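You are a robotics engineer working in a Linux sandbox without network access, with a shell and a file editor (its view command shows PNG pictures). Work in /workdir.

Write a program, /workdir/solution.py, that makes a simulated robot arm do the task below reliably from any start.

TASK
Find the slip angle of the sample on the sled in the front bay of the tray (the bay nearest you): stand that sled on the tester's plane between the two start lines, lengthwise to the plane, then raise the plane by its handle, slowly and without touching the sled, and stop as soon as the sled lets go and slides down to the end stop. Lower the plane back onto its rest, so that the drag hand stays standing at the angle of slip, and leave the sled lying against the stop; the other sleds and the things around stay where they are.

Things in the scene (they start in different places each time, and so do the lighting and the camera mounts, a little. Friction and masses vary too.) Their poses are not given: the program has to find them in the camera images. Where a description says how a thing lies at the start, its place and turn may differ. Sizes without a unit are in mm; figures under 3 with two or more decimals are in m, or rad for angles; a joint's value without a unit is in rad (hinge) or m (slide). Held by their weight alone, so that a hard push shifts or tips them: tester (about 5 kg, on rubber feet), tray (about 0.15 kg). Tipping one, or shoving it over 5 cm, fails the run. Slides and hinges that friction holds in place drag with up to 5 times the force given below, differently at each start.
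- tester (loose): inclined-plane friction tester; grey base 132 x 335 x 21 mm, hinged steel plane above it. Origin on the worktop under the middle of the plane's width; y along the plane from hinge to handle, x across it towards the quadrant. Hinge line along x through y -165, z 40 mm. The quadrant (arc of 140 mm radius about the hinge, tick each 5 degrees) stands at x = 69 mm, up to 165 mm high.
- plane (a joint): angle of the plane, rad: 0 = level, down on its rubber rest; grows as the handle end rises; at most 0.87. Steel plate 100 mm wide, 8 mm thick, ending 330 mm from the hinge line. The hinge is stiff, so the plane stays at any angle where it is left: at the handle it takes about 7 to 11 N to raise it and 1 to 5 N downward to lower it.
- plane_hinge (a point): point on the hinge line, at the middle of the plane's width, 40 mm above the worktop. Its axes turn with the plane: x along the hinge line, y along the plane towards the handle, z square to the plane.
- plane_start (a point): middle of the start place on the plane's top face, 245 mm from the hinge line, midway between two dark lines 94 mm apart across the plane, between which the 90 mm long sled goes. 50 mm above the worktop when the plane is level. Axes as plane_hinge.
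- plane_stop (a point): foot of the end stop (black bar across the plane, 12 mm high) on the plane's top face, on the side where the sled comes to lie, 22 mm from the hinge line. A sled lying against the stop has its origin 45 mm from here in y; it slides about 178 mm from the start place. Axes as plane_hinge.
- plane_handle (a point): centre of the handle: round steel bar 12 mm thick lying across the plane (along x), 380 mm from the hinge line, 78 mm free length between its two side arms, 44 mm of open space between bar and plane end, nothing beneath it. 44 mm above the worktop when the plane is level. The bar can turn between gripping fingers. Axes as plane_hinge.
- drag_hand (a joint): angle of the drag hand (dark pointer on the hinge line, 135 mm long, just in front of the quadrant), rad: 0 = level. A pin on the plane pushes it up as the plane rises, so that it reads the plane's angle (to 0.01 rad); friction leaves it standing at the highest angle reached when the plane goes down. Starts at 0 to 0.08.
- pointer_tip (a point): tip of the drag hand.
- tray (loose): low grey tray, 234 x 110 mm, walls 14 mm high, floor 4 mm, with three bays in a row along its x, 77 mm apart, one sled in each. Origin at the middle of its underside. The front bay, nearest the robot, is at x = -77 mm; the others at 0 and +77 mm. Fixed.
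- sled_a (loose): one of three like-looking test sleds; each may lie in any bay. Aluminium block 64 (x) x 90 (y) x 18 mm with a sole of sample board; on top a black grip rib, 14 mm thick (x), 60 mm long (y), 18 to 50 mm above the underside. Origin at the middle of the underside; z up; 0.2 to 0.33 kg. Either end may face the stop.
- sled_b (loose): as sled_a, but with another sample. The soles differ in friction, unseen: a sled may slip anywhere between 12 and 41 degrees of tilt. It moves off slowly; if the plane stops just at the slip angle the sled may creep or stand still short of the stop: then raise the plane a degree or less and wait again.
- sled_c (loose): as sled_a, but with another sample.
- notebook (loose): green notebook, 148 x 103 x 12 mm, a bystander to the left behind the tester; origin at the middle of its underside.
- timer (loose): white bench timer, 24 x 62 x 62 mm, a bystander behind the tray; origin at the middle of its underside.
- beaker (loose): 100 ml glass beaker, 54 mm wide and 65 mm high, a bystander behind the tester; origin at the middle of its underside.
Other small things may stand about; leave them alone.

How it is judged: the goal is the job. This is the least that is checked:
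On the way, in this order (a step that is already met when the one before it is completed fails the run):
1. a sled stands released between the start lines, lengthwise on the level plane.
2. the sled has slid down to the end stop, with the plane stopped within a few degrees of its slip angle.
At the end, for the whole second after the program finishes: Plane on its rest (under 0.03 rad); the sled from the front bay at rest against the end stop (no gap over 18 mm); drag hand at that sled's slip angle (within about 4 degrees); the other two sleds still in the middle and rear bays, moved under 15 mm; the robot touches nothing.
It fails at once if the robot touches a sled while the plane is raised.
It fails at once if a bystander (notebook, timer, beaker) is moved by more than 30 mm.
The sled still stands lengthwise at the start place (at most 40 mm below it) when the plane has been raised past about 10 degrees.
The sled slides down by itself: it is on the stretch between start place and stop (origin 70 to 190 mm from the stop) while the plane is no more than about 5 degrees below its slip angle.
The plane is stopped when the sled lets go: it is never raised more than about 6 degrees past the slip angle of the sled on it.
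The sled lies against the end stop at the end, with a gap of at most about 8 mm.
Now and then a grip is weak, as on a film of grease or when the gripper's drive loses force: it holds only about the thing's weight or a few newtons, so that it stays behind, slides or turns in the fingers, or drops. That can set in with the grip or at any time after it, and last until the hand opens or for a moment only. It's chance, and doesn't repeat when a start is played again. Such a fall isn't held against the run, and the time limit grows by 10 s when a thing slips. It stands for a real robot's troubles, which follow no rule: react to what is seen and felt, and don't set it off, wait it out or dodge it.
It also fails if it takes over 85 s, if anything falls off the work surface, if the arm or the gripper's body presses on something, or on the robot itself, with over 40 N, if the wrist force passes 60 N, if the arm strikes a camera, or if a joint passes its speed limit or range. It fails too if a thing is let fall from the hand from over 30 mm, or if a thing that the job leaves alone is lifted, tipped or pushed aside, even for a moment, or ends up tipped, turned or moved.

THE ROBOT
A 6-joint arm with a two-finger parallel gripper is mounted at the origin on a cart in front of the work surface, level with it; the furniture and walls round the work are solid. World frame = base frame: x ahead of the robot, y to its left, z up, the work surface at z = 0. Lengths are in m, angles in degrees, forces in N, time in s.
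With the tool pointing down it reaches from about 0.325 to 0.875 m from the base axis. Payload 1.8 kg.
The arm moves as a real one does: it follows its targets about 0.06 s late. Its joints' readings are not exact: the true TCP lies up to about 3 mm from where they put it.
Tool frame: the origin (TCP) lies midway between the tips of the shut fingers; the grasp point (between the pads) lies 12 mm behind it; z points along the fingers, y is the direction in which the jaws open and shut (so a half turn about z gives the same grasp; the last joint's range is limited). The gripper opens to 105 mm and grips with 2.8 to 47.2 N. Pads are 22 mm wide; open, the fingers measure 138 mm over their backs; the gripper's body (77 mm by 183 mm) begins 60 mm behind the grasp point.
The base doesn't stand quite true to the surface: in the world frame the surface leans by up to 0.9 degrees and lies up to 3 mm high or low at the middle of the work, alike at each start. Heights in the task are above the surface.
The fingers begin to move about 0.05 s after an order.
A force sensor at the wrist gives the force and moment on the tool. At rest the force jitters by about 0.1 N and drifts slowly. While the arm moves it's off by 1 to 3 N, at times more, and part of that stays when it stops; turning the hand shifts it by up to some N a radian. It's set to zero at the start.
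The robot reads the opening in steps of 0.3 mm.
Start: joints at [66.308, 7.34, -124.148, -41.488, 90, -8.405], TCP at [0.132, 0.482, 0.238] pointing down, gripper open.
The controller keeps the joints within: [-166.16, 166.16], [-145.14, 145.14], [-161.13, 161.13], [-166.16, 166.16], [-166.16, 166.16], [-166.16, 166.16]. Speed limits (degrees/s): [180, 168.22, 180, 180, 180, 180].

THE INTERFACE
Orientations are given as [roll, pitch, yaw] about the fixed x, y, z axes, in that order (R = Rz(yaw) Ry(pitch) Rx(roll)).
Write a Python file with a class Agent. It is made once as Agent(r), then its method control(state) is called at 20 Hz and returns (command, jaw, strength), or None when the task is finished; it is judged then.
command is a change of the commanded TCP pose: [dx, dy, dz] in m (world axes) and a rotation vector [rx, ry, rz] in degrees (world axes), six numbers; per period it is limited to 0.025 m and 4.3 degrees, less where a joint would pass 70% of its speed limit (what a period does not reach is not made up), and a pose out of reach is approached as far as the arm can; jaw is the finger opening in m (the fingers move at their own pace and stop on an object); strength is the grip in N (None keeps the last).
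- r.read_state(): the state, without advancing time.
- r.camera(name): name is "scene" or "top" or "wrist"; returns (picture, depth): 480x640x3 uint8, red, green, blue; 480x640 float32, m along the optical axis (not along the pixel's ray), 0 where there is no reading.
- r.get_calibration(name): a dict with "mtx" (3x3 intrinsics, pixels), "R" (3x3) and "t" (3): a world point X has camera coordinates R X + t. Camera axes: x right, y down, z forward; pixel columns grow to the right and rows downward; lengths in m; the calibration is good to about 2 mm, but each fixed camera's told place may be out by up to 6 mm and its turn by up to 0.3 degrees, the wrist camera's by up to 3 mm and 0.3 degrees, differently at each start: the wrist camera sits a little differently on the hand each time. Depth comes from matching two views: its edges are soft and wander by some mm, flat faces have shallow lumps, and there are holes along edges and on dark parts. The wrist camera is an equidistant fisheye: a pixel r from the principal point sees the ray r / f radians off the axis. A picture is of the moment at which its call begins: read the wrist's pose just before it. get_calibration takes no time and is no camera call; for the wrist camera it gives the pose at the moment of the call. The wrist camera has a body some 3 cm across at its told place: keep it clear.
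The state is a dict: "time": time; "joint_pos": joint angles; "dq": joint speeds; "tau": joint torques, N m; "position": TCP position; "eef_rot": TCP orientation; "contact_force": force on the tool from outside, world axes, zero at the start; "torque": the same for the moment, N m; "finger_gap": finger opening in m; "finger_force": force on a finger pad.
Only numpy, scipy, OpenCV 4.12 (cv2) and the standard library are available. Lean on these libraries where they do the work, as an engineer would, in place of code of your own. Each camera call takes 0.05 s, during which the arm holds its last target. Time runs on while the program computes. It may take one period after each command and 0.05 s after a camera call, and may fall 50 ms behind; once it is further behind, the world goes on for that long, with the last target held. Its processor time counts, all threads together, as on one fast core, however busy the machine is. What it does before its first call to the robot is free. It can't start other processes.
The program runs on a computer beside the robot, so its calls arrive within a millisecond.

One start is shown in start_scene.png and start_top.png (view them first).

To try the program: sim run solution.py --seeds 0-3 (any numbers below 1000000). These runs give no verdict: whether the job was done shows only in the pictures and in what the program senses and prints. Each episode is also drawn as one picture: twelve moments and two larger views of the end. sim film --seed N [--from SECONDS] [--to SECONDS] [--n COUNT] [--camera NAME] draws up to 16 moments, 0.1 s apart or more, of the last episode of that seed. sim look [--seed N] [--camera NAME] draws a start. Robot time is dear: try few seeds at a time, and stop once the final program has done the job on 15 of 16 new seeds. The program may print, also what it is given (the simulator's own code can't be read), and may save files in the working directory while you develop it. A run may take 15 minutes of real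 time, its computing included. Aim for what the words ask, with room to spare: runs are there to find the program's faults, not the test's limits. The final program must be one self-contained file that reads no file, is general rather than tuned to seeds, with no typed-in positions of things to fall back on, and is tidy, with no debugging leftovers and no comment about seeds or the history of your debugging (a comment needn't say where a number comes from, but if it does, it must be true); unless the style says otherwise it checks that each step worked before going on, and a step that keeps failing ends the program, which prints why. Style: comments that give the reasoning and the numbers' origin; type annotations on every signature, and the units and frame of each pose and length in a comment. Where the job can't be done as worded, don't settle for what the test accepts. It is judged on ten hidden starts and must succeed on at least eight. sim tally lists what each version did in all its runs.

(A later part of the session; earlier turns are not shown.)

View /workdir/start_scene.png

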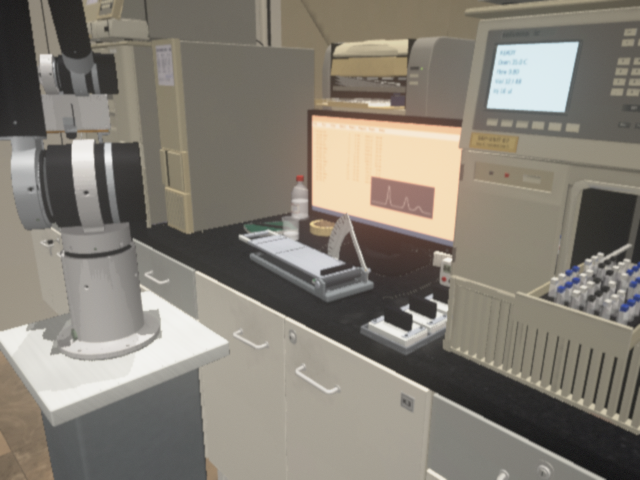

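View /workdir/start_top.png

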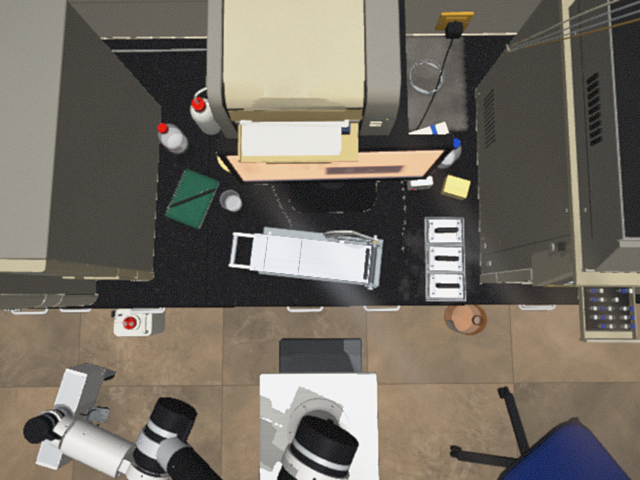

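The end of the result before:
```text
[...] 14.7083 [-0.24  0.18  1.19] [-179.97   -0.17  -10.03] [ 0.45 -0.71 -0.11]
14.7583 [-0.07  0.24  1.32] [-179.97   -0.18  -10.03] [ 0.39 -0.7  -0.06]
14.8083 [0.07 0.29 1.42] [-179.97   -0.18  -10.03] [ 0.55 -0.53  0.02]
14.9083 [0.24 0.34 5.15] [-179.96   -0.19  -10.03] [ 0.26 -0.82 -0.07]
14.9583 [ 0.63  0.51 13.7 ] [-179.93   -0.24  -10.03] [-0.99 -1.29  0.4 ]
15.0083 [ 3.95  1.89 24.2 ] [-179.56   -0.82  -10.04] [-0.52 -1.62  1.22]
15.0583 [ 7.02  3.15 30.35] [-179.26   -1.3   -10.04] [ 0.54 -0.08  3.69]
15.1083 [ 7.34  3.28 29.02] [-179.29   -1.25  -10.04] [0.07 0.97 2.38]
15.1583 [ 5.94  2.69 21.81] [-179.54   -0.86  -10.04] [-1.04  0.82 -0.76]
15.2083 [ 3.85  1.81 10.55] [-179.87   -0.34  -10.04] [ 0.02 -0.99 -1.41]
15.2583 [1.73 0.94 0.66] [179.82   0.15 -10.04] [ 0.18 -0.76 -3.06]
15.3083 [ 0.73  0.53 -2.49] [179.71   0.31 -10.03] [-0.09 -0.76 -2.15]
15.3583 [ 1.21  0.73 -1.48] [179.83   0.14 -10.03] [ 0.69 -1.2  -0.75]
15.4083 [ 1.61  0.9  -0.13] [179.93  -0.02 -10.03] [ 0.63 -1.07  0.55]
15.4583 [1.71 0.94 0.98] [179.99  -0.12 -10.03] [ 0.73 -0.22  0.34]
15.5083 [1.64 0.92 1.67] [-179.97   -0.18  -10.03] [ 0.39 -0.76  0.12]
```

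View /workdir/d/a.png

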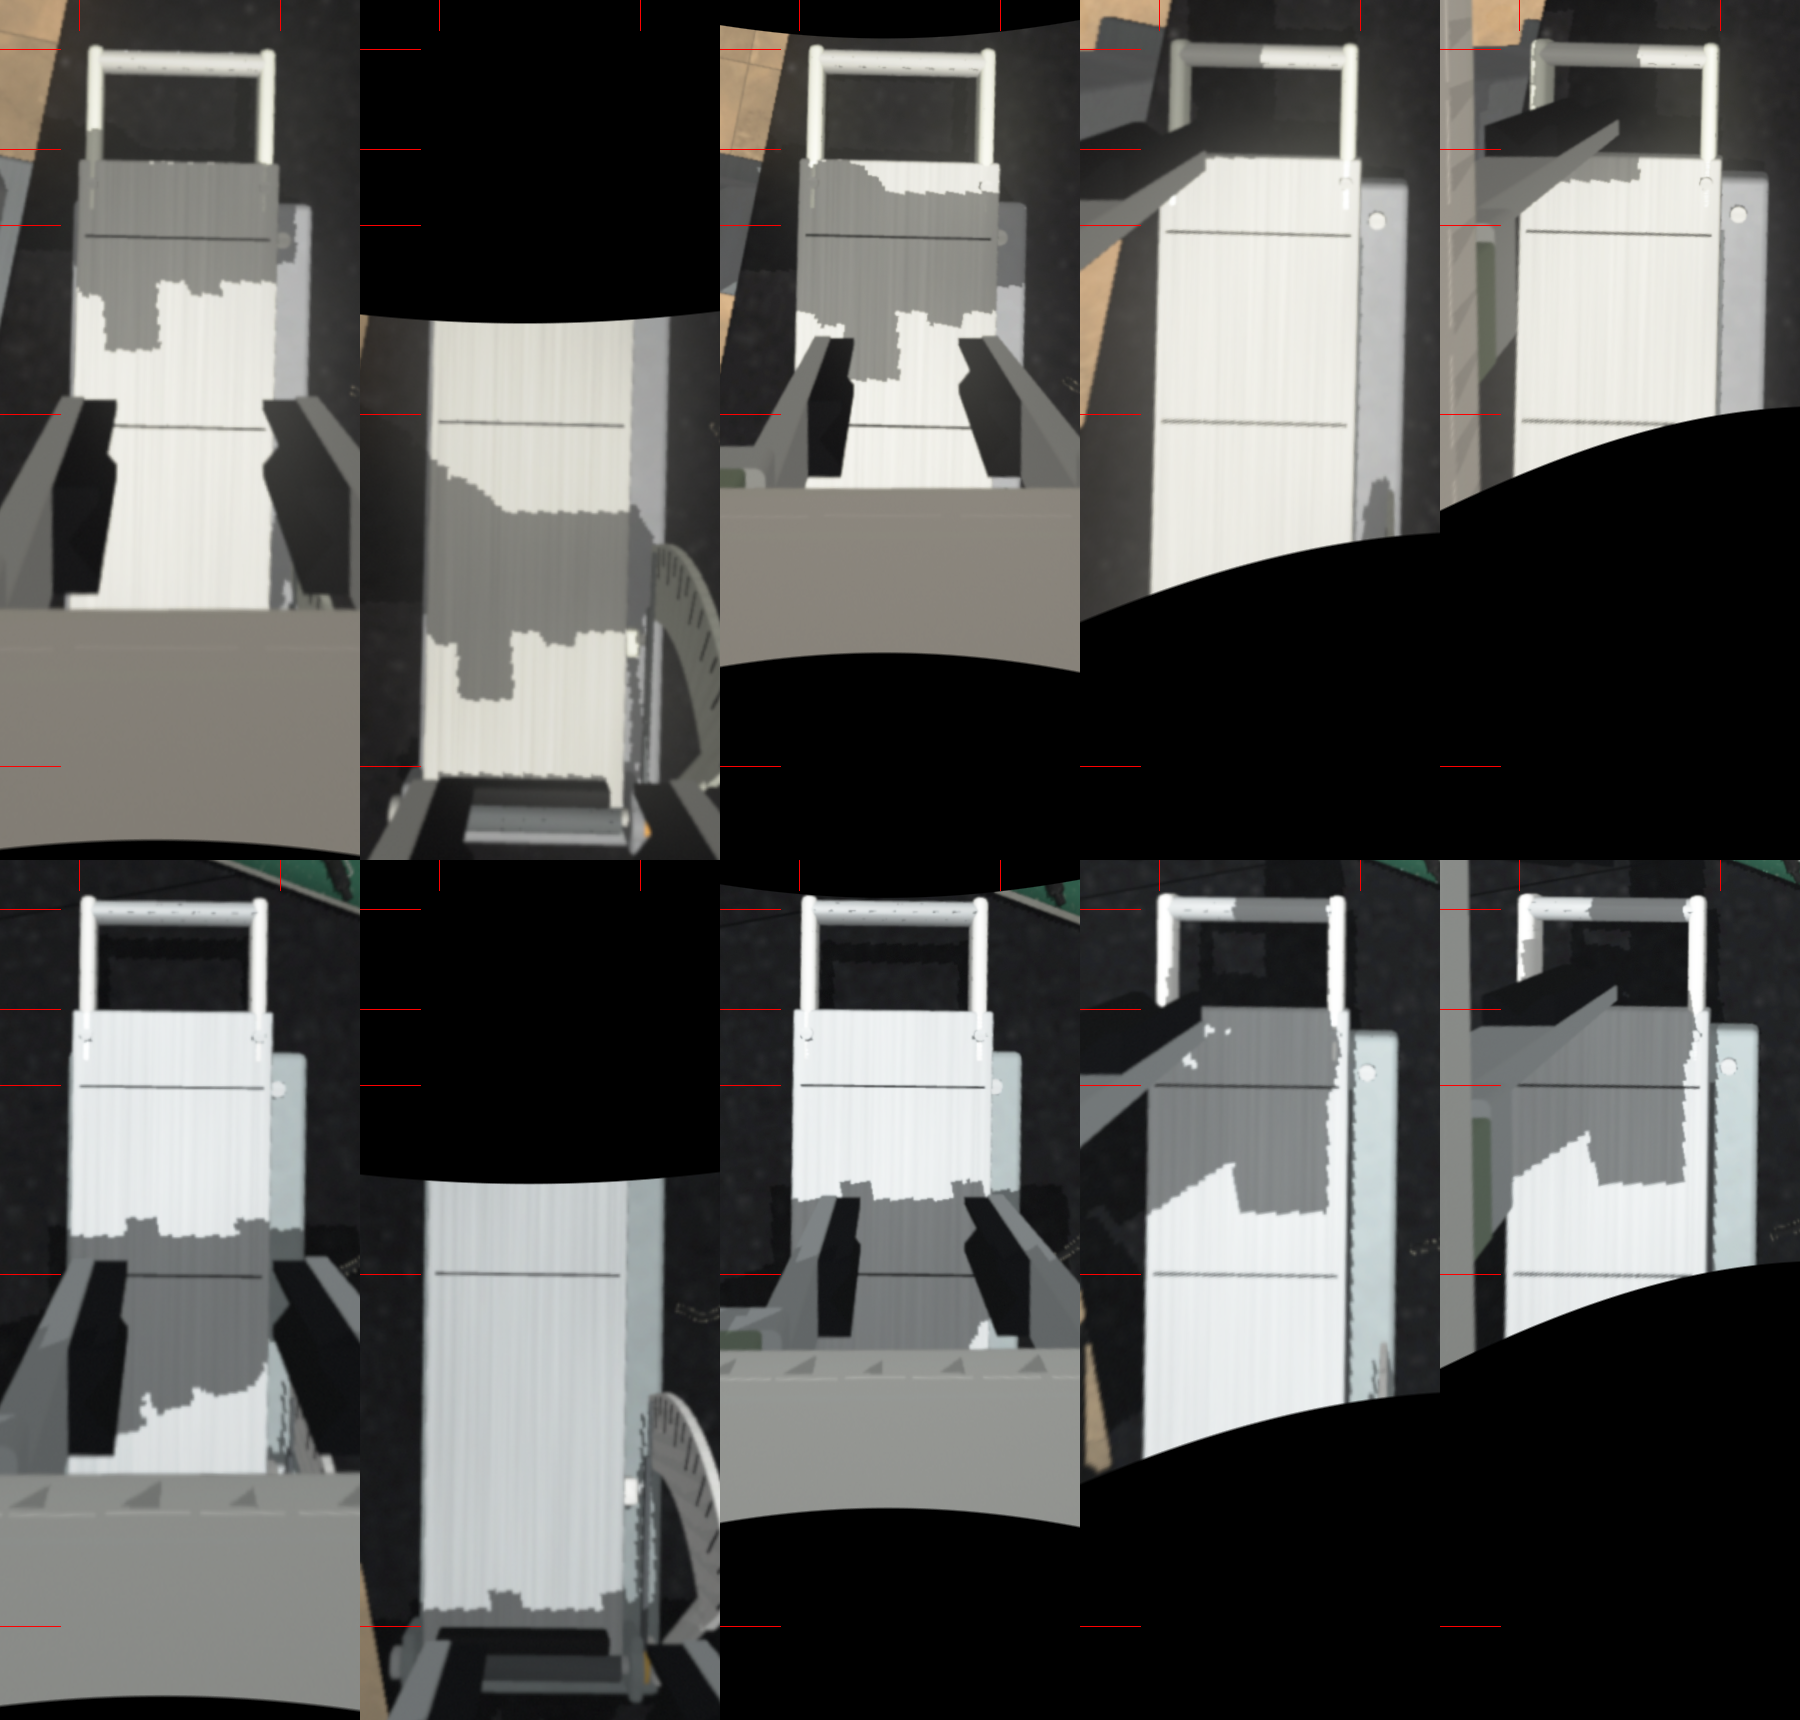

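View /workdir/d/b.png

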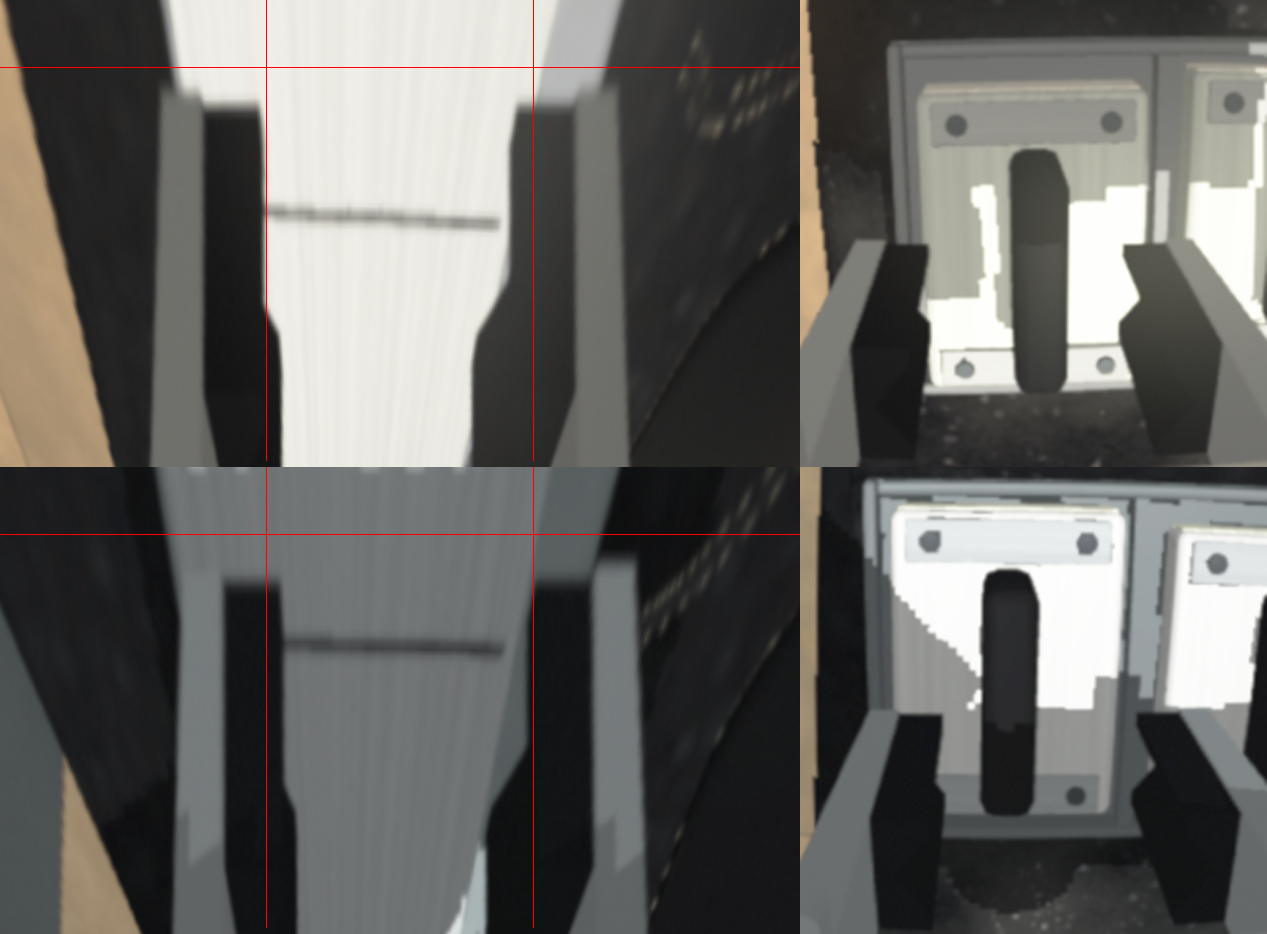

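```bash
cd /workdir; cat > solution.py <<'E'
"""Measure the slip angle of the front sled on the inclined-plane friction tester.

The top camera finds tester and tray roughly; the wrist camera measures them closely. The
sled is carried by its rib to the start lines. The hand then pinches the handle and, staying
vertical (the bar turns between the pads), leads it along its arc while the wrist camera
watches the sled. The top camera, which sees the whole plane, follows the slide to the stop.

Lengths are in m, angles in rad, forces in N and times in s, unless said otherwise.
A Pose is a 4x4 matrix that takes a frame's coordinates to world coordinates. Frames:
  tool    origin at the TCP, z along the fingers, y across the jaws, x towards the wrist camera
  hinge   origin on the hinge line, x along it, y towards the handle of the resting plane, z up
  plane   the hinge frame turned about x by the plane's angle
  sled    origin in the middle of the sole, y along the rib towards the wrist camera, z up
"""
from collections.abc import Callable, Generator, Sequence
from typing import Any

import cv2
import numpy as np
from scipy import ndimage, stats
from scipy.spatial.transform import Rotation

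Array = np.ndarray
Pose = np.ndarray
Box = tuple[float, float, float, float, float]  # x from, x to, y from, y to, height
type Steps[T] = Generator[Array, None, T]       # yields one command per control period

PERIOD = 0.05
DEG = np.pi / 180

# Tester, in the plane frame (from the task's description).
HINGE_HEIGHT = 0.040                            # above the worktop
HINGE_Y = -0.165                                # in the tester's own frame
FACE_Z = 0.010                                  # top face
START_Y = 0.245
UPPER_LINE_Y, LOWER_LINE_Y = START_Y + 0.047, START_Y - 0.047
HANDLE_Y, HANDLE_Z = 0.380, 0.004
FULL_SLIDE = 0.178                              # from the start place to the end stop
BAR_THICKNESS = 0.012

# Sled, in the sled frame, and the tray's bays (from the task's description).
BLOCK_TOP, RIB_TOP, RIB_END, RIB_THICKNESS = 0.018, 0.050, 0.030, 0.014
BAY_PITCH, TRAY_FLOOR = 0.077, 0.004

# Hand.
PAD_DEPTH = 0.012                               # grasp point behind the TCP
RIB_GRASP_Z = BLOCK_TOP + 0.005 + PAD_DEPTH     # sled frame: fingertips 5 mm above the block
JAW_LOOK = 0.080                                # fingers out of the wrist camera's way
JAW_RIB = 0.040                                 # 13 mm of play each side of the rib
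JAW_BAR = 0.034                                 # the inner finger takes 27 of the 44 mm free
SLED_GRIP, HANDLE_GRIP = 35.0, 45.0
MAX_LEAN = 20 * DEG                             # of the hand, for a sled that lies askew
LOOK_HEIGHT = 0.11                              # TCP above a sole or the plane, for a picture
CARRY_Z = 0.045                                 # sole, hinge frame: 23 mm over the end stop
CARRY_X = -0.028                                # hinge frame: keeps the hand's body (92 mm each
                                                # side) clear of the quadrant (x = 69 mm)
ATTEMPTS = 5

# Tilting. No sled slips under 12 degrees or holds beyond 41, and the hinge ends at 49.8.
SAFE_ANGLE, LAST_ANGLE = 9 * DEG, 46 * DEG
BRISK_RATE, SLOW_RATE, LOWER_RATE = 4 * DEG, 1.3 * DEG, 9 * DEG      # per second
NUDGE = 0.5 * DEG
LET_GO = 0.003                                  # travel down the plane that counts as slipping

# Heights above the worktop as the top camera sees them, in each thing's own frame; a later
# box covers an earlier one. The first box of each is the bare worktop around the thing.
HEIGHT_CAP = 0.07
TESTER_RELIEF: list[Box] = [
    (-0.080, 0.080, -0.190, 0.235, 0.0),
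    (-0.066, 0.066, -0.175, 0.160, 0.021),      # base
    (-0.050, 0.050, -0.175, 0.165, 0.050),      # plane
    (-0.045, 0.045, 0.165, 0.221, 0.035),       # handle, thin and so seen lower than it is
    (-0.039, 0.039, 0.165, 0.209, 0.0),         # its opening
    (-0.045, 0.045, -0.153, -0.143, 0.062),     # end stop
    (0.062, 0.074, -0.165, -0.025, HEIGHT_CAP),  # quadrant
]
TRAY_RELIEF: list[Box] = [(-0.130, 0.130, -0.068, 0.068, 0.0), (-0.117, 0.117, -0.055, 0.055, 0.012)] + [
    box for x in (-BAY_PITCH, 0.0, BAY_PITCH)
    for box in ((x - 0.032, x + 0.032, -0.045, 0.045, TRAY_FLOOR + BLOCK_TOP),
                (x - 0.007, x + 0.007, -RIB_END, RIB_END, TRAY_FLOOR + RIB_TOP))]


class Failure(Exception):
    """The job cannot go on."""


class Setback(Exception):
    """A step went wrong in a way that another attempt can mend."""


# ---------------------------------------------------------------- geometry

def pose(position: Sequence[float] | Array = (0, 0, 0), turn: Sequence[float] | Array = (0, 0, 0)) -> Pose:
    """Pose from a position (m) and a rotation vector (rad), both in the parent frame."""
    matrix = np.eye(4)
    matrix[:3, :3] = Rotation.from_rotvec(turn).as_matrix()
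    matrix[:3, 3] = position
    return matrix


def local(frame: Pose, points: Array) -> Array:
    """World points (m) in the frame's coordinates."""
    return (points - frame[:3, 3]) @ frame[:3, :3]


def turn_between(a: Pose, b: Pose) -> Array:
    """Rotation vector (rad, world axes) that turns a's axes into b's."""
    return Rotation.from_matrix(b[:3, :3] @ a[:3, :3].T).as_rotvec()


def heading(frame: Pose) -> float:
    """Turn (rad) of a roughly upright frame about the world's z axis."""
    return float(np.arctan2(frame[1, 0], frame[0, 0]))


def raised(frame: Pose, height: float) -> Pose:
    """The frame moved up by `height` (m) along the world's z axis."""
    return pose((0, 0, height)) @ frame


# Hand pointing down in an upright frame. ACROSS: jaws along x and the camera on the +y side,
# away from the instrument beside the tray. ALONG: jaws along y and the camera on the +x side.
ALONG = pose(turn=(np.pi, 0, 0))
ACROSS = pose(turn=(0, 0, np.pi / 2)) @ ALONG


def look_pose(frame: Pose, height: float = LOOK_HEIGHT) -> Pose:
    """Tool pose (world) straight above a frame's origin by `height` (m), jaws across it."""
    return pose(frame[:3, 3] + (0, 0, height), (0, 0, heading(frame))) @ ACROSS


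def limit_lean(tool: Pose) -> Pose:
    """The tool pose (world), turned about the jaw axis at the grasp point to MAX_LEAN at most."""
    lean = np.arctan2(tool[2, 0], -tool[2, 2])
    excess = lean - np.clip(lean, -MAX_LEAN, MAX_LEAN)
    return tool @ pose((0, 0, -PAD_DEPTH), (0, -excess, 0)) @ pose((0, 0, PAD_DEPTH))


def fit_face(points: Array) -> tuple[Array, Array]:
    """Fit z = a x + b y + c (m) to points, shedding outliers; gives (a, b, c) and the inliers."""
    design = np.c_[points[:, :2], np.ones(len(points))]
    error = np.abs(points[:, 2] - np.median(points[:, 2]))
    for _ in range(6):
        keep = error < max(2.5 * np.median(error), 0.001)
        face = np.linalg.lstsq(design[keep], points[keep, 2], rcond=None)[0]
        error = np.abs(design @ face - points[:, 2])
    return face, keep


def laid_on(frame: Pose, face: Array, height: float) -> Pose:
    """The frame, tilted and shifted so that a face fitted in it lies flat at z = height (m)."""
    return frame @ pose((0, 0, face[2]), (np.arctan(face[1]), -np.arctan(face[0]), 0)) @ pose((0, 0, -height))


def inside(points: Array, x: tuple[float, float], y: tuple[float, float], z: tuple[float, float]) -> Array:
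    """Those points that lie in the given ranges (m, in the points' frame)."""
    low, high = np.transpose([x, y, z])
    return points[((points > low) & (points < high)).all(axis=1)]


# ---------------------------------------------------------------- perception

class View:
    """One picture with its depth and the camera's pose."""

    def __init__(self, calibration: dict[str, Array], picture: Array, depth: Array,
                 shift: Array, tool: Pose | None) -> None:
        """`shift` (m, world) corrects the camera's told place; `tool` is given for the wrist camera."""
        self.focal, self.centre = calibration["mtx"][0, 0], calibration["mtx"][:2, 2]
        self.camera = np.eye(4)
        self.camera[:3, :3] = calibration["R"].T
        self.camera[:3, 3] = shift - calibration["R"].T @ calibration["t"]
        self.grey = cv2.cvtColor(picture, cv2.COLOR_RGB2GRAY).astype(np.float32)
        self.depth = depth
        self.tool = tool

    def cloud(self, stride: int = 1) -> Array:
        """World point (m) of every stride-th pixel, as an image; NaN where there is no depth."""
        rows, columns = np.mgrid[:self.depth.shape[0]:stride, :self.depth.shape[1]:stride]
        ray = (np.dstack([columns, rows]) - self.centre) / self.focal
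        if self.tool is not None:               # equidistant fisheye
            angle = np.linalg.norm(ray, axis=2, keepdims=True) + 1e-9
            ray *= np.tan(angle) / angle
        depth = self.depth[::stride, ::stride, None]
        points = np.dstack([ray, np.ones(rows.shape)]) * np.where(depth > 0, depth, np.nan)
        return points @ self.camera[:3, :3].T + self.camera[:3, 3]

    def points(self, frame: Pose, stride: int = 2) -> Array:
        """The wrist camera's points (m) in the given frame, without those of the hand itself."""
        world = self.cloud(stride).reshape(-1, 3)
        x, _, z = local(self.tool, world).T
        # Fingers: 22 mm wide, ending at the TCP. Anything 45 mm behind it is the hand's body.
        hand = (z < -0.045) | ((z < 0.003) & (np.abs(x) < 0.016))
        return local(frame, world[np.isfinite(z) & ~hand])

    def sample(self, image: Array, frame: Pose, xs: Array, ys: Array, z: float) -> Array:
        """The image as it falls on a grid (m) in the frame: a row per y, NaN out of sight."""
        x, y = np.meshgrid(xs, ys)
        seen = local(self.camera, np.dstack([x, y, np.full(x.shape, z)]) @ frame[:3, :3].T + frame[:3, 3])
        off_axis = np.linalg.norm(seen[..., :2], axis=2) + 1e-9
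        radius = off_axis / seen[..., 2] if self.tool is None else np.arctan2(off_axis, seen[..., 2])
        pixels = seen[..., :2] * (self.focal * radius / off_axis)[..., None] + self.centre
        return cv2.remap(image, pixels.astype(np.float32), None, cv2.INTER_LINEAR, borderValue=np.nan)


def fill_holes(image: Array) -> Array:
    """The image with each NaN replaced by the nearest reading."""
    nearest = ndimage.distance_transform_edt(np.isnan(image), return_distances=False, return_indices=True)
    return image[tuple(nearest)]


def match_relief(heights: Array, cell: float, relief: list[Box]) -> tuple[Array, float]:
    """Best place (column, row) and turn (rad) of a relief in a height map with x along columns."""
    half = int(np.hypot(*np.abs(relief[0][:4]).reshape(2, 2).max(axis=1)) / cell) + 1
    across, along = np.meshgrid(*[np.arange(-half, half + 1) * cell] * 2)
    padded = np.pad(heights, half)
    fits = []
    # Both things face the robot: the tray's row runs away from it, the quadrant is at the back.
    for turn in np.arange(-36, 37, 3) * DEG:
        x = across * np.cos(turn) + along * np.sin(turn)
        y = along * np.cos(turn) - across * np.sin(turn)
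        template, mask = np.zeros((2, *x.shape), np.float32)
        for x0, x1, y0, y1, height in relief:
            box = (x >= x0) & (x <= x1) & (y >= y0) & (y <= y1)
            template[box], mask[box] = height, 1
        template = cv2.GaussianBlur(template, (0, 0), 0.004 / cell)     # depth edges are soft
        cost, _, place, _ = cv2.minMaxLoc(cv2.matchTemplate(padded, template, cv2.TM_SQDIFF, mask=mask))
        fits.append((cost / mask.sum(), place, turn))
    cost, place, turn = min(fits)
    if cost > 0.014 ** 2:                       # true matches differ by 5 to 9 mm rms
        raise Failure("the top camera does not show both the tester and the tray")
    return np.array(place), turn


def survey(top: View) -> tuple[Pose, Pose]:
    """Rough world poses (to about 10 mm) of the hinge frame and of the tray."""
    cloud = top.cloud()
    # What lies near z = 0 in front of the cart and within the arm's reach is mostly worktop.
    worktop, _ = fit_face(inside(cloud.reshape(-1, 3), (0.3, 0.875), (-0.6, 0.6), (-0.025, 0.025))[::5])
    ground = laid_on(np.eye(4), worktop, 0.0)
    heights = np.clip(fill_holes(local(ground, cloud)[..., 2]), 0, HEIGHT_CAP).astype(np.float32)
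    cell = 0.004
    xs, ys = np.arange(0.25, 0.875, cell), np.arange(-0.6, 0.6, cell)
    # Sampled near the height of the plane and the ribs, so that these show without parallax.
    height_map = np.nan_to_num(top.sample(heights, ground, xs, ys, 0.045))
    found = []
    for relief in (TESTER_RELIEF, TRAY_RELIEF):
        (column, row), turn = match_relief(height_map, cell, relief)
        found.append(ground @ pose((xs[column], ys[row], 0), (0, 0, turn)))
    return found[0] @ pose((0, HINGE_Y, HINGE_HEIGHT)), found[1]


def jaw_offset(view: View, gap: float) -> float:
    """Where (m, tool y) the wrist camera sees the middle of the open jaws: its mounting error."""
    points = local(view.tool, view.cloud().reshape(-1, 3))
    faces = []
    for side in (-1, 1):
        finger = inside(points * (1, side, 1), (-0.02, 0.02), (gap / 2 - 0.01, gap / 2 + 0.03), (-0.025, -0.005))
        if len(finger) < 50:
            raise Failure("the wrist camera does not show the fingers")
        faces.append(side * np.percentile(finger[:, 1], 5))
    return float(np.mean(faces))


def line_offsets(view: View, plane: Pose, xs: Array, lines: Sequence[float], reach: float) -> Array:
    """For each x, how far (m, plane y, within +-reach) the start lines lie from where expected."""
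    step = 0.00025
    offsets = np.arange(-reach, reach, step)
    darkness = np.zeros((len(offsets), len(xs)), np.float32)
    for y in lines:
        # A black-hat 4 mm long keeps the thin line and drops shadows, which are wider.
        strip = np.log(np.nan_to_num(view.sample(view.grey, plane, xs, y + offsets, FACE_Z)) + 10)
        darkness += cv2.morphologyEx(strip, cv2.MORPH_BLACKHAT, np.ones((17, 1), np.uint8))
    darkness = ndimage.gaussian_filter1d(darkness, 2, axis=0)
    if np.median(darkness.max(axis=0)) < 0.08:
        raise Setback("the start lines are not to be seen")
    return offsets[darkness.argmax(axis=0)]


def upper_line_offset(view: View, plane: Pose) -> float:
    """Offset (m, plane y) of the upper start line, read beside the sled on the quadrant's side."""
    return float(np.median(line_offsets(view, plane, np.arange(0.034, 0.043, 0.001), [UPPER_LINE_Y], 0.009)))


def measure_tester(view: View, hinge: Pose) -> Pose:
    """Exact hinge frame (world) from a rough one and a wrist view of the empty, level plane."""
    start = hinge @ pose((0, START_Y, 0))
    for tolerance in (0.02, 0.004):
        points = view.points(start)
        face = inside(points, (-0.035, 0.035), (-0.12, 0.065), (FACE_Z - tolerance, FACE_Z + tolerance))
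        if len(face) < 500:
            raise Setback("the plane is not where the top camera saw it")
        start = laid_on(start, fit_face(face)[0], FACE_Z)
        face = inside(view.points(start), (-0.075, 0.075), (-0.03, 0.065), (FACE_Z - 0.004, FACE_Z + 0.004))
        start = start @ pose((np.percentile(face[:, 0], [3, 97]).mean(), 0, 0))
        xs = np.arange(-0.04, 0.0405, 0.001)
        offsets = line_offsets(view, start @ pose((0, -START_Y, 0)), xs, [UPPER_LINE_Y, LOWER_LINE_Y], 0.025)
        slope, offset, _, _ = stats.theilslopes(offsets, xs, method="joint")
        start = start @ pose((0, offset, 0), (0, 0, np.arctan(slope)))
    return start @ pose((0, -START_Y, 0))


def plane_angle(view: View, hinge: Pose) -> float:
    """The plane's angle (rad), from the depth of its bare end between upper line and handle."""
    x, y, z = view.points(hinge, stride=4).T
    radius = np.hypot(y, z)
    angle = np.arctan2(z, y) - FACE_Z / radius
    end = (np.abs(x - 0.01) < 0.025) & (radius > UPPER_LINE_Y + 0.005) & (radius < 0.324) & (angle > -2 * DEG)
    if end.sum() < 20:
        raise Failure("the wrist camera has lost sight of the plane")
    return float(np.median(angle[end]))


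def rib_foot(view: View, sled: Pose, behind: float, ahead: float, sideways: float = 0.002) -> float:
    """How far (m, sled y) the sled lies from its given pose, between -behind and +ahead.

    Reads where the black rib's end meets the block: an edge that shows in any light, and from
    anywhere on the sled's +y side. `sideways` (m) is how far off in x the given pose may be.
    """
    step = 0.00025
    offsets = np.arange(ahead, -behind - 0.012, -step)
    strip = view.sample(view.grey, sled, np.arange(-sideways, sideways + 1e-6, 0.001), RIB_END + offsets, BLOCK_TOP)
    profile = ndimage.uniform_filter1d(strip, 4, axis=1).min(axis=1)
    profile = profile[:np.argmax(np.append(np.isnan(profile), True))]
    if len(profile) > 40:
        profile = ndimage.grey_closing(profile, size=21)                # wipes out the start lines
        black = profile.min()
        first = int(np.argmax(profile < 1.25 * black + 12))
        # Even in shadow the block is over twice as bright as the rib; a shadow's edge is less.
        if first > 4 and profile[:first].max() > 2.1 * black:
            near = max(first - 24, 0)
            fall = ndimage.gaussian_filter1d(np.log(profile + 10), 2, order=1)[near:first + 4]
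            return float(offsets[near + fall.argmin()])
    raise Setback("the sled's rib is not to be seen")


def refine_sled(view: View, sled: Pose, keep_tilt: float = 0.0) -> Pose:
    """Sled pose (world) with height and tilt from the block's top, and y from the rib's foot.

    A tilt of less than `keep_tilt` (rad) from the given pose is taken for noise.
    """
    for tolerance in (0.025, 0.005):
        points = inside(view.points(sled), (-0.028, 0.028), (-0.04, 0.04), (BLOCK_TOP - tolerance, BLOCK_TOP + tolerance))
        block = points[np.abs(points[:, 0]) > 0.012]
        if len(block) < 100:
            raise Setback("the sled's block is not to be seen")
        face, inliers = fit_face(block)
        if np.hypot(*face[:2]) < keep_tilt:
            face = np.array([0, 0, np.median(block[inliers, 2])])
        sled = laid_on(sled, face, BLOCK_TOP)
    return sled @ pose((0, rib_foot(view, sled, 0.010, 0.012), 0))


def find_sled(view: View, near: Pose, others: Sequence[Array]) -> Pose:
    """World pose of the sled nearest to `near`, barring those at `others` (m, world)."""
    cell, half = 0.002, 0.16
    upright = pose(near[:3, 3], (0, 0, heading(near)))
    below_hand = local(upright, view.tool[:3, 3])[2] - 0.01
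    points = inside(view.points(upright, stride=1), (-half, half), (-half, half), (-0.12, below_hand))
    size = round(2 * half / cell)
    heights = np.full((size, size), np.nan)
    np.fmax.at(heights, tuple(((points[:, :2] + half) / cell).astype(int).T), points[:, 2])
    # A rib is a narrow ridge, 32 mm high: an opening 26 mm wide takes it off the block.
    filled = ndimage.median_filter(fill_holes(heights), 3)
    labels, count = ndimage.label((ndimage.white_tophat(filled, 13) > 0.02) & np.isfinite(heights))
    found = []
    for label in range(1, count + 1):
        cells = np.argwhere(labels == label)
        width, length = sorted(np.array(cv2.minAreaRect(cells.astype(np.float32))[1]) * cell)
        if len(cells) < 100 or not (0.008 < width < 0.026 and 0.04 < length < 0.075):
            continue
        ridge = np.c_[(cells + 0.5) * cell - half, filled[tuple(cells.T)]]
        sled = upright @ pose(np.append(ridge[:, :2].mean(axis=0), np.median(ridge[:, 2]))) @ along_ridge(ridge)
        sled = sled @ pose(turn=(np.arctan(stats.siegelslopes(ridge[:, 2], local(np.linalg.inv(upright) @ sled, ridge)[:, 1])[0]), 0, 0))
        try:
            sled = refine_sled(view, sled @ pose((0, 0, -RIB_TOP)))
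        except Setback:
            continue
        top = inside(view.points(sled, stride=1), (-0.016, 0.016), (-0.04, 0.04), (RIB_TOP - 0.005, RIB_TOP + 0.005))
        if len(top) > 100 and all(np.linalg.norm(sled[:2, 3] - other[:2]) > BAY_PITCH / 2 for other in others):
            found.append(sled @ pose((np.percentile(top[:, 0], [5, 95]).mean(), 0, 0)) @ along_ridge(top))
    if not found:
        raise Setback("no upright sled is to be seen")
    return min(found, key=lambda sled: np.linalg.norm(sled[:2, 3] - near[:2, 3]))


def along_ridge(points: Array) -> Pose:
    """The smaller turn about z that lays the y axis along a long, narrow set of points."""
    x, y = np.linalg.eigh(np.cov(points[:, :2].T))[1][:, 1]
    return pose(turn=(0, 0, np.arctan2(-x * np.sign(y), abs(y))))


# ---------------------------------------------------------------- the job

class Agent:
    """Runs the job as one generator, which yields a command for each control period."""

    def __init__(self, r: Any) -> None:
        self.robot = r
        self.state = r.read_state()
        self.jaw, self.strength = JAW_LOOK, SLED_GRIP
        self.goal = self.tool()                 # world pose the tool is meant to have
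        self.trim = np.zeros(3)                 # m, world: added to the goal against the arm's sag
        self.sent = self.goal.copy()            # world pose the controller has been told
        self.wrist_error = 0.0                  # m, tool y: see jaw_offset
        self.top_shift = np.zeros(3)            # m, world: correction of the top camera's place
        self.hinge = np.eye(4)                  # world pose of the hinge frame
        self.sled = np.eye(4)                   # world pose of the sled where it was last known
        self.other_sleds: list[Array] = []      # m, world
        self.on_plane = np.eye(4)               # the sled's starting pose in the plane frame
        self.angle = 0.0                        # the plane's angle as last seen
        self.lead = 0.0                         # the angle to which the hand has been sent
        self.give = np.zeros(3)                 # m, plane frame: how far the hand has yielded
        self.rest_force = np.zeros(3)           # N, world: the sensor's reading with a free hand
        self.bar_depth = 0.0                    # m, tool z: the bar's place when it was gripped
        self.regrips = 0
        self.steps = self.job()

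    def control(self, state: dict[str, Any]) -> tuple[Array, float, float] | None:
        self.state = state
        try:
            return next(self.steps), self.jaw, self.strength
        except StopIteration:
            return None
        except (Failure, Setback) as reason:
            self.say(f"giving up: {reason}")
            return None

    def job(self) -> Steps[None]:
        self.hinge, tray = survey(self.look("top"))
        self.sled, *others = [tray @ pose((x, 0, TRAY_FLOOR)) for x in (-BAY_PITCH, 0, BAY_PITCH)]
        self.other_sleds = [other[:3, 3] for other in others]
        yield from self.persist("measuring the tester", self.inspect_tester)
        yield from self.persist("standing the sled on the plane", self.stand_sled)
        yield from self.approach_handle()
        yield from self.persist("gripping the handle", self.grip_handle)
        yield from self.raise_until_slip()
        yield from self.await_slide()
        slip_angle = self.angle
        yield from self.persist("lowering the plane", self.lower_plane)
        if self.slide_from_top() < FULL_SLIDE - 0.008:
            raise Failure("the sled does not lie against the end stop")
        self.say(f"done: the slip angle is {slip_angle / DEG:.1f} degrees")

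    def persist(self, name: str, step: Callable[[], Steps[None]]) -> Steps[None]:
        """Repeat a step until it passes its own checks."""
        for _ in range(ATTEMPTS):
            try:
                return (yield from step())
            except Setback as reason:
                self.say(f"{name}: {reason}")
        raise Failure(f"{name} failed {ATTEMPTS} times")

    def say(self, text: str) -> None:
        print(f"{self.state['time']:5.1f} s  {text}")

    # ------------------------------------------------------------ senses

    def tool(self) -> Pose:
        """The tool's world pose by the joints' readings."""
        return pose(self.state["position"], Rotation.from_euler("xyz", self.state["eef_rot"], degrees=True).as_rotvec())

    def force(self) -> Array:
        """Force (N, world) on the tool."""
        return np.array(self.state["contact_force"])

    def holds(self, thickness: float) -> bool:
        """Whether the jaws stand as they would on something this thick (m)."""
        return abs(self.state["finger_gap"] - thickness) < 0.004

    def look(self, camera: str) -> View:
        self.state = self.robot.read_state()
        calibration = self.robot.get_calibration(camera)
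        picture, depth = self.robot.camera(camera)
        if camera == "top":
            return View(calibration, picture, depth, self.top_shift, None)
        tool = self.tool()
        return View(calibration, picture, depth, -self.wrist_error * tool[:3, 1], tool)

    # ------------------------------------------------------------ motion

    def command(self, goal: Pose) -> Array:
        """The command that takes the controller's target to this tool pose (world)."""
        target = pose(self.trim) @ goal
        change = np.r_[target[:3, 3] - self.sent[:3, 3], turn_between(self.sent, target) / DEG]
        self.goal, self.sent = goal, target
        return change

    def wait(self, seconds: float) -> Steps[None]:
        for _ in range(round(seconds / PERIOD)):
            yield self.command(self.goal)

    def move(self, *waypoints: Pose, speed: float = 0.35, bump: float = 25.0, carrying: bool = False) -> Steps[None]:
        """Lead the tool through world poses, at no more than `speed` (m/s) and 70 degrees/s.

        Stops and backs off if the force changes by `bump` (N), and stops if a carried sled is lost.
        """
        poses = [self.goal, *waypoints]
        turns = [turn_between(a, b) for a, b in zip(poses, waypoints)]
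        spans = [max(np.linalg.norm(b[:3, 3] - a[:3, 3]) / speed, np.linalg.norm(turn) / (70 * DEG), 1e-3)
                 for a, b, turn in zip(poses, waypoints, turns)]
        knots = np.r_[0, np.cumsum(spans)]
        times = np.arange(0, knots[-1] + PERIOD, PERIOD)
        turned = np.cumsum([np.zeros(3), *turns], axis=0)
        path = np.transpose([np.interp(times, knots, column)
                             for column in np.c_[[p[:3, 3] for p in poses], turned].T])
        # The arm is springy: averaging over 0.6 s makes starts, stops and corners gentle.
        window = np.hanning(14)[1:-1]
        path = ndimage.convolve1d(np.pad(path, ((6, 6), (0, 0)), "edge"), window / window.sum(), axis=0, mode="nearest")
        before, passed = self.force(), [self.goal]
        for point in path[1:]:
            goal = pose(turn=point[3:]) @ poses[0]
            goal[:3, 3] = point[:3]
            yield self.command(goal)
            passed.append(goal)
            if carrying and not self.holds(RIB_THICKNESS):
                raise Setback("the sled slipped out of the fingers")
            if np.linalg.norm(self.force() - before) > bump:
                for goal in passed[:-10:-1]:
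                    yield self.command(goal)
                raise Setback("the hand met something on its way")
        yield self.command(waypoints[-1])

    def settle(self, tolerance: float = 0.0004) -> Steps[None]:
        """Trim away the 1 to 3 mm by which the free arm sags off its goal, to `tolerance` (m)."""
        yield from self.wait(0.1)
        for _ in range(20):
            error = self.goal[:3, 3] - self.state["position"]
            if np.linalg.norm(error) < tolerance:
                return
            if np.linalg.norm(error) > 0.01:
                raise Failure("the arm cannot reach its goal")
            self.trim += 0.2 * error
            yield self.command(self.goal)

    def open_jaws(self, gap: float) -> Steps[None]:
        """Open to `gap` (m) and wait for the fingers."""
        self.jaw = gap
        for _ in range(30):
            if abs(self.state["finger_gap"] - gap) < 0.003:
                return
            yield self.command(self.goal)
        raise Failure("the fingers do not open")

    def close_jaws(self, thickness: float, strength: float) -> Steps[None]:
        """Close with `strength` (N) on something `thickness` (m) thick."""
        self.jaw, self.strength = 0.0, strength
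        gaps = []
        while len(gaps) < 6 or (gaps[-4] - gaps[-1] > 0.0005 and len(gaps) < 40):
            yield self.command(self.goal)
            gaps.append(self.state["finger_gap"])
        if not self.holds(thickness):
            raise Setback(f"the fingers closed to {gaps[-1] * 1000:.0f} mm, not {thickness * 1000:.0f} mm")

    # ------------------------------------------------------------ the sled

    def start_place(self) -> Pose:
        """World pose of a sled standing between the start lines of the level plane."""
        return self.hinge @ pose((0, START_Y, FACE_Z))

    def inspect_tester(self) -> Steps[None]:
        yield from self.move(look_pose(self.start_place()))
        yield from self.wait(0.2)
        self.wrist_error += jaw_offset(self.look("wrist"), self.state["finger_gap"])
        self.hinge = measure_tester(self.look("wrist"), self.hinge)

    def locate_sled(self) -> Steps[View]:
        """Look down on the sled's last known place with the empty hand, and measure its pose."""
        above = look_pose(self.sled)
        # Sideways only at a height where the fingers clear the quadrant (125 mm over the hinge).
        far = np.linalg.norm(above[:2, 3] - self.goal[:2, 3]) > 0.05
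        level = max(self.hinge[2, 3] + 0.15 if far else above[2, 3], above[2, 3], self.goal[2, 3])
        route = [raised(tool, level - tool[2, 3]) for tool in (self.goal, above)]
        yield from self.move(*route, above)
        yield from self.open_jaws(JAW_LOOK)
        yield from self.wait(0.15)
        view = self.look("wrist")
        self.sled = find_sled(view, self.sled, self.other_sleds)
        return view

    def stand_sled(self) -> Steps[None]:
        """Bring the sled from wherever it lies to the start place, and check how it stands."""
        yield from self.locate_sled()
        try:
            yield from self.pick_sled()
            yield from self.carry_sled()
            yield from self.set_down(self.start_place())
        except Setback:
            if self.jaw == 0 and self.holds(RIB_THICKNESS):     # never let go in mid-air
                yield from self.set_down(pose(self.sled[:3, 3], (0, 0, heading(self.sled))), blind=True)
            yield from self.open_jaws(JAW_RIB)
            raise
        view = yield from self.locate_sled()
        stands = np.linalg.inv(self.start_place()) @ self.sled
        x, y, z = stands[:3, 3] - (0, upper_line_offset(view, self.hinge), 0)
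        askew = np.linalg.norm(turn_between(self.start_place(), self.sled))
        self.say(f"sled set down {y * 1000:+.1f} mm along, {x * 1000:+.1f} mm across, {askew / DEG:.1f} degrees askew")
        # The lines leave 2 mm at each end of the sled; the plane 18 mm at each side.
        if abs(y) > 0.002 or abs(x) > 0.007 or abs(z) > 0.004 or askew > 4 * DEG:
            raise Setback("the sled does not stand between the lines")
        self.on_plane = pose((x, START_Y + y, FACE_Z))

    def pick_sled(self) -> Steps[None]:
        grasp = limit_lean(self.sled @ pose((0, 0, RIB_GRASP_Z - PAD_DEPTH)) @ ACROSS)
        if abs(grasp[2, 1]) > np.sin(MAX_LEAN):
            raise Failure("the sled lies tipped on its side")
        self.jaw = JAW_RIB
        yield from self.move(grasp @ pose((0, 0, -0.05)), grasp, speed=0.12, bump=12.0)
        yield from self.settle()
        yield from self.close_jaws(RIB_THICKNESS, SLED_GRIP)

    def sled_in_hand(self, expected: Pose) -> Pose:
        """The carried sled's pose in the tool frame, measured starting from the expected one."""
        view = self.look("wrist")
        return np.linalg.inv(view.tool) @ refine_sled(view, view.tool @ expected, keep_tilt=5 * DEG)

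    def carry_sled(self) -> Steps[None]:
        """Lift the gripped sled and bring it, low over the plane, to above the start place."""
        self.held = np.linalg.inv(self.tool()) @ self.sled
        self.held[1, 3] = 0.0                   # the jaws have centred the rib
        here = local(self.hinge, self.sled[:3, 3])
        on_plane = here[1] > 0.17               # past the quadrant, so no detour is needed
        lifted = raised(self.goal, (FACE_Z + 0.015 if on_plane else CARRY_Z) - here[2])
        yield from self.move(lifted, speed=0.15, carrying=True)
        gripped, self.held = self.held, self.sled_in_hand(self.held)
        if np.linalg.norm(self.held[:3, 3] - gripped[:3, 3]) > 0.004:
            raise Setback("the sled slides in the fingers")
        route = [] if on_plane else [(CARRY_X, y, CARRY_Z) for y in (-0.03, 0.19) if y > here[1]]
        route.append((0, START_Y, FACE_Z + 0.015))
        try:
            yield from self.move(*[limit_lean(self.hinge @ pose(point) @ np.linalg.inv(self.held)) for point in route],
                                 speed=0.3, carrying=True)
        finally:
            self.sled = self.tool() @ self.held

    def set_down(self, place: Pose, blind: bool = False) -> Steps[None]:
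        """Lower the carried sled to a place (world pose) until it bears, and let go."""
        if not blind:
            yield from self.wait(0.1)
            self.held = self.sled_in_hand(self.held)
        tool = limit_lean(place @ np.linalg.inv(self.held))
        yield from self.move(raised(tool, 0.004), speed=0.08, carrying=True)
        yield from self.settle()
        before = self.force()[2]
        for _ in range(40):
            yield self.command(raised(self.goal, -0.0005))
            if self.force()[2] - before > 4.0:  # more than any sled weighs
                break
        self.sled = self.tool() @ self.held
        yield from self.open_jaws(JAW_RIB)

    # ------------------------------------------------------------ the plane

    def plane(self, angle: float) -> Pose:
        """World pose of the plane frame at this angle."""
        return self.hinge @ pose(turn=(angle, 0, 0))

    def handle_pose(self, angle: float) -> Pose:
        """Tool pose (world) that has the bar between the pads at this angle of the plane."""
        bar = self.plane(angle) @ pose(self.give + (0, HANDLE_Y, HANDLE_Z), (-angle, 0, 0))
        return bar @ ALONG @ pose((0, 0, PAD_DEPTH))

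    def approach_handle(self) -> Steps[None]:
        self.jaw = JAW_BAR
        above = self.handle_pose(0.0)
        yield from self.move(raised(above, self.goal[2, 3] - above[2, 3]), raised(above, 0.045))
        yield from self.wait(0.2)
        # With the hand turned, the wrist camera's error is another one: measure the plane anew.
        view = self.look("wrist")
        self.hinge = self.hinge @ pose((0, 0, plane_angle(view, self.hinge) * 0.31))
        self.hinge = self.hinge @ pose((0, upper_line_offset(view, self.hinge), 0))

    def grip_handle(self) -> Steps[None]:
        """Grip the bar afresh, at whatever angle the plane stands."""
        yield from self.open_jaws(JAW_BAR)
        yield from self.wait(0.1)
        self.angle = self.lead = plane_angle(self.look("wrist"), self.hinge)
        self.give[:] = 0
        yield from self.move(self.handle_pose(self.angle), speed=0.08, bump=12.0)
        yield from self.settle()
        self.rest_force = self.force()
        yield from self.close_jaws(BAR_THICKNESS, HANDLE_GRIP)
        view = self.look("wrist")
        self.bar_depth = self.bar_in_hand(view, plane_angle(view, self.hinge))

    def bar_in_hand(self, view: View, angle: float) -> float:
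        """Where (m, tool z) the bar of a plane at this angle lies."""
        return float(local(view.tool, (self.plane(angle) @ (0, HANDLE_Y, HANDLE_Z, 1))[:3])[2])

    def handle_load(self) -> Array:
        """Force (N, plane frame) of the bar on the hand."""
        return (self.force() - self.rest_force) @ self.plane(self.angle)[:3, :3]

    def tilt(self, change: float) -> Steps[View]:
        """Lead the handle on by an angle, then look at the plane; takes two periods.

        If the bar has slid between the pads, the stiff hinge holds the plane while it is gripped anew.
        """
        load = self.handle_load()
        if np.linalg.norm(load) > 45:
            raise Failure("the plane is stuck")
        # The arc is known to 2 or 3 mm only, so yield to any force off it beyond the sensor's error.
        self.give[:2] += 0.00004 * (load[:2] - np.clip(load[:2], -1.5, 1.5))
        self.lead += change
        yield self.command(self.handle_pose(self.lead))
        view = self.look("wrist")
        self.angle = plane_angle(view, self.hinge)
        if abs(self.bar_in_hand(view, self.angle) - self.bar_depth) > 0.005 or not self.holds(BAR_THICKNESS):
            self.say(f"the handle slips in the fingers at {self.angle / DEG:.1f} degrees")
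            self.regrips += 1
            if self.regrips > ATTEMPTS:
                raise Failure("the handle keeps slipping")
            yield from self.persist("gripping the handle", self.grip_handle)
            view = self.look("wrist")
        return view

    def slide_from_wrist(self, view: View) -> float:
        """The sled's travel (m) down the plane, against the start line so that errors cancel."""
        plane = self.plane(self.angle)
        return upper_line_offset(view, plane) - rib_foot(view, plane @ self.on_plane, 0.04, 0.01)

    def slide_from_top(self) -> float:
        """The sled's travel (m) from the start place, as the top camera sees it."""
        start = self.plane(self.angle) @ pose((self.on_plane[0, 3], START_Y, FACE_Z))
        return -rib_foot(self.look("top"), start, FULL_SLIDE + 0.015, 0.018, sideways=0.016)

    def raise_until_slip(self) -> Steps[None]:
        """Raise the plane steadily, and stop as soon as the sled lets go."""
        readings = []
        while self.angle < SAFE_ANGLE:
            rate = np.clip(min(self.angle + DEG, SAFE_ANGLE - self.angle) / 0.5, SLOW_RATE, BRISK_RATE)
            view = yield from self.tilt(rate * 2 * PERIOD)
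            readings.append(self.slide_from_wrist(view))
        at_rest = np.median(readings[-7:])
        # The sled's place is known here, which gives the top camera's error along the plane.
        error = self.slide_from_top() - (START_Y - self.on_plane[1, 3])
        self.top_shift = error * np.cos(self.angle) * self.hinge[:3, 1]
        while readings[-1] - at_rest < LET_GO:
            if self.angle > LAST_ANGLE:
                raise Failure("the sled does not slip")
            view = yield from self.tilt(SLOW_RATE * 2 * PERIOD)
            try:
                readings.append(self.slide_from_wrist(view))
            except Setback:                     # out of the wrist camera's sight already?
                readings.append(self.slide_from_top() - LET_GO + at_rest)
        self.say(f"the sled lets go at {self.angle / DEG:.1f} degrees")

    def await_slide(self) -> Steps[None]:
        """Hold still while the sled slides to the stop; raise by a nudge whenever it stalls."""
        track: list[float] = []                 # travel, a reading each 0.1 s since the last nudge
        while True:
            yield from self.tilt(0.0)
            track.append(self.slide_from_top())
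            if len(track) < 7:
                continue
            progress = track[-1] - track[-7]
            if track[-1] > FULL_SLIDE - 0.006 and progress < 0.0015:
                return
            if track[-1] <= FULL_SLIDE - 0.006 and progress < 0.008:
                if self.angle > LAST_ANGLE:
                    raise Failure("the sled does not reach the end stop")
                for _ in range(4):
                    yield from self.tilt(NUDGE / 4)
                track.clear()

    def lower_plane(self) -> Steps[None]:
        """Lower the plane onto its rest, let go, and check from above that it is down."""
        if self.jaw > 0:
            yield from self.grip_handle()
        rate, drag = 0.0, []
        while self.angle > 1.0 * DEG:
            rate = np.clip(self.angle / 0.7, SLOW_RATE, min(rate + SLOW_RATE, LOWER_RATE))
            yield from self.tilt(-rate * 2 * PERIOD)
            drag.append(self.handle_load()[2])
        # The rest is felt as a push on top of the hinge's drag.
        firm = np.median(drag[-4:]) + 4.0 if drag else self.handle_load()[2] + 8.0
        while self.handle_load()[2] < firm and self.lead > -1.5 * DEG:
            yield from self.tilt(-SLOW_RATE * 2 * PERIOD)
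        yield from self.open_jaws(JAW_BAR)
        yield from self.move(raised(self.goal, 0.06), speed=0.15)
        yield from self.wait(0.15)
        self.angle = plane_angle(self.look("wrist"), self.hinge)
        if self.angle > 0.6 * DEG:
            raise Setback(f"the plane still stands at {self.angle / DEG:.1f} degrees")
E
cat > dev.py <<'E'
import pickle,time,traceback,os
exec(open('/workdir/solution.py').read())
Base=Agent
class Agent(Base):
    def __init__(s,r):
        s.L=[];s.V=[];s.E=[];s.nw=0;super().__init__(r)
    def control(s,st):
        try: o=super().control(st)
        except Exception: traceback.print_exc();print(traceback.format_exc());o=None
        s.L.append(dict(st,goal=s.goal[:3,3].copy(),trim=s.trim.copy(),jaw=s.jaw,angle=s.angle,lead=s.lead,give=s.give.copy(),load=s.handle_load()))
        if o is None:
            n=f'/workdir/d/r{int(s.h0[0,3]*1000)}_{int(s.h0[1,3]*1000)}.pkl' if hasattr(s,'h0') else '/workdir/d/r.pkl'
            print(n,'wrist_err',round(s.wrist_error*1000,1),'top',(s.top_shift*1000).round(1))
            pickle.dump(dict(L=s.L,V=s.V+[s.last],E=s.E,hinge=s.hinge,on=s.on_plane),open(n,'wb'))
        return o
    def inspect_tester(s):
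        s.h0=s.hinge;yield from super().inspect_tester()
    def look(s,c):
        v=super().look(c);s.nw+=1
        d=dict(v.__dict__,t=s.state['time'],angle=s.angle,hinge=s.hinge,sled=s.sled);s.last=d
        if s.lead==0 or s.nw%13==0: s.V.append(d)
        return v
    def slide_from_wrist(s,v):
        x=super().slide_from_wrist(v);s.E.append(('w',s.state['time'],s.angle/DEG,s.lead/DEG,x*1000,(s.bar_in_hand(v,s.angle)-s.bar_depth)*1000,*s.handle_load()));return x
    def slide_from_top(s):
        x=super().slide_from_top();s.E.append(('t',s.state['time'],s.angle/DEG,s.lead/DEG,x*1000,0,*s.handle_load()));return x
E
cat > off.py <<'E'
from solution import *
import pickle,time
np.set_printoptions(suppress=True,precision=4,linewidth=160)
for f in ['w27_-341','w72_-269']:
    S,L,_=pickle.load(open(f'd/{f}.pkl','rb'))
    def V(k):
        cal,im,dep,st=S[k];t=pose(st['position'],Rotation.from_euler('xyz',st['eef_rot'],degrees=True).as_rotvec()) if 'wrist' in k else None
        return View(cal,im,dep,np.zeros(3),t)
    t0=time.process_time();h,tr=survey(V('0_top'));print(h[:3,3],heading(h),tr[:3,3],time.process_time()-t0)
    print(jaw_offset(V('a_wrist'),.04))
    for k in 'ae':
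        t0=time.process_time();H=measure_tester(V(k+'_wrist'),h);print(H[:3,3],turn_between(np.eye(4),H)/DEG,time.process_time()-t0)
    for k in 'cd':
        t0=time.process_time();s=find_sled(V(k+'_wrist'),tr@pose((-.077,0,.004)),[]);print(s[:3,3],turn_between(np.eye(4),s)/DEG,time.process_time()-t0)
    for k in 'fg':
        t0=time.process_time();v=V(k+'_wrist');print(plane_angle(v,H)/DEG,upper_line_offset(v,H),time.process_time()-t0)
t=pose(turn=(.7,0,0))@ACROSS;print(np.degrees(np.arccos(-limit_lean(t)[2,2])))
E
OMP_NUM_THREADS=1 python3 off.py
```

```text
[ 0.4838 -0.133   0.0305] 0.2094969337034858 [ 0.4699 -0.344  -0.0076] 0.630514706
-0.0017914504461042802
[ 0.4761 -0.1422  0.0381] [-1.1265  0.0352 10.5246] 0.08596018700000019
[ 0.4756 -0.1419  0.0385] [-1.0725 -0.1517 10.503 ] 0.07694951800000016
[ 0.4731 -0.354   0.0027] [-0.1172 -0.4807 -1.526 ] 0.3472348030000001
[ 0.3978 -0.3578  0.0033] [-0.7423 -0.1009 -0.6564] 0.3920699839999999
-0.0014924635271579881 0.0020000000000000104 0.006565103000000239
0.1076103208973646 0.0020000000000000104 0.006627157999999689
[ 0.4272 -0.0888  0.0394] -0.20936851237261572 [ 0.4739 -0.2719  0.0023] 0.5805034210000004
0.0014857479728615716
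[ 0.4207 -0.0896  0.0389] [ -1.0825  -0.0916 -10.8601] 0.08495706199999997
[ 0.4212 -0.0892  0.0393] [ -1.0959  -0.0959 -10.8125] 0.08781809600000035
[ 0.3934 -0.2804  0.0034] [-0.4577  0.2416  3.4034] 0.25335887600000007
[ 0.394  -0.2801  0.0037] [-0.5795  0.2003  3.089 ] 0.15850119199999968
0.03811121710751106 8.673617379884035e-18 0.0046421070000004505
0.08734646152684875 -0.00024999999999999155 0.004311009000000254
20.000000000000032
```

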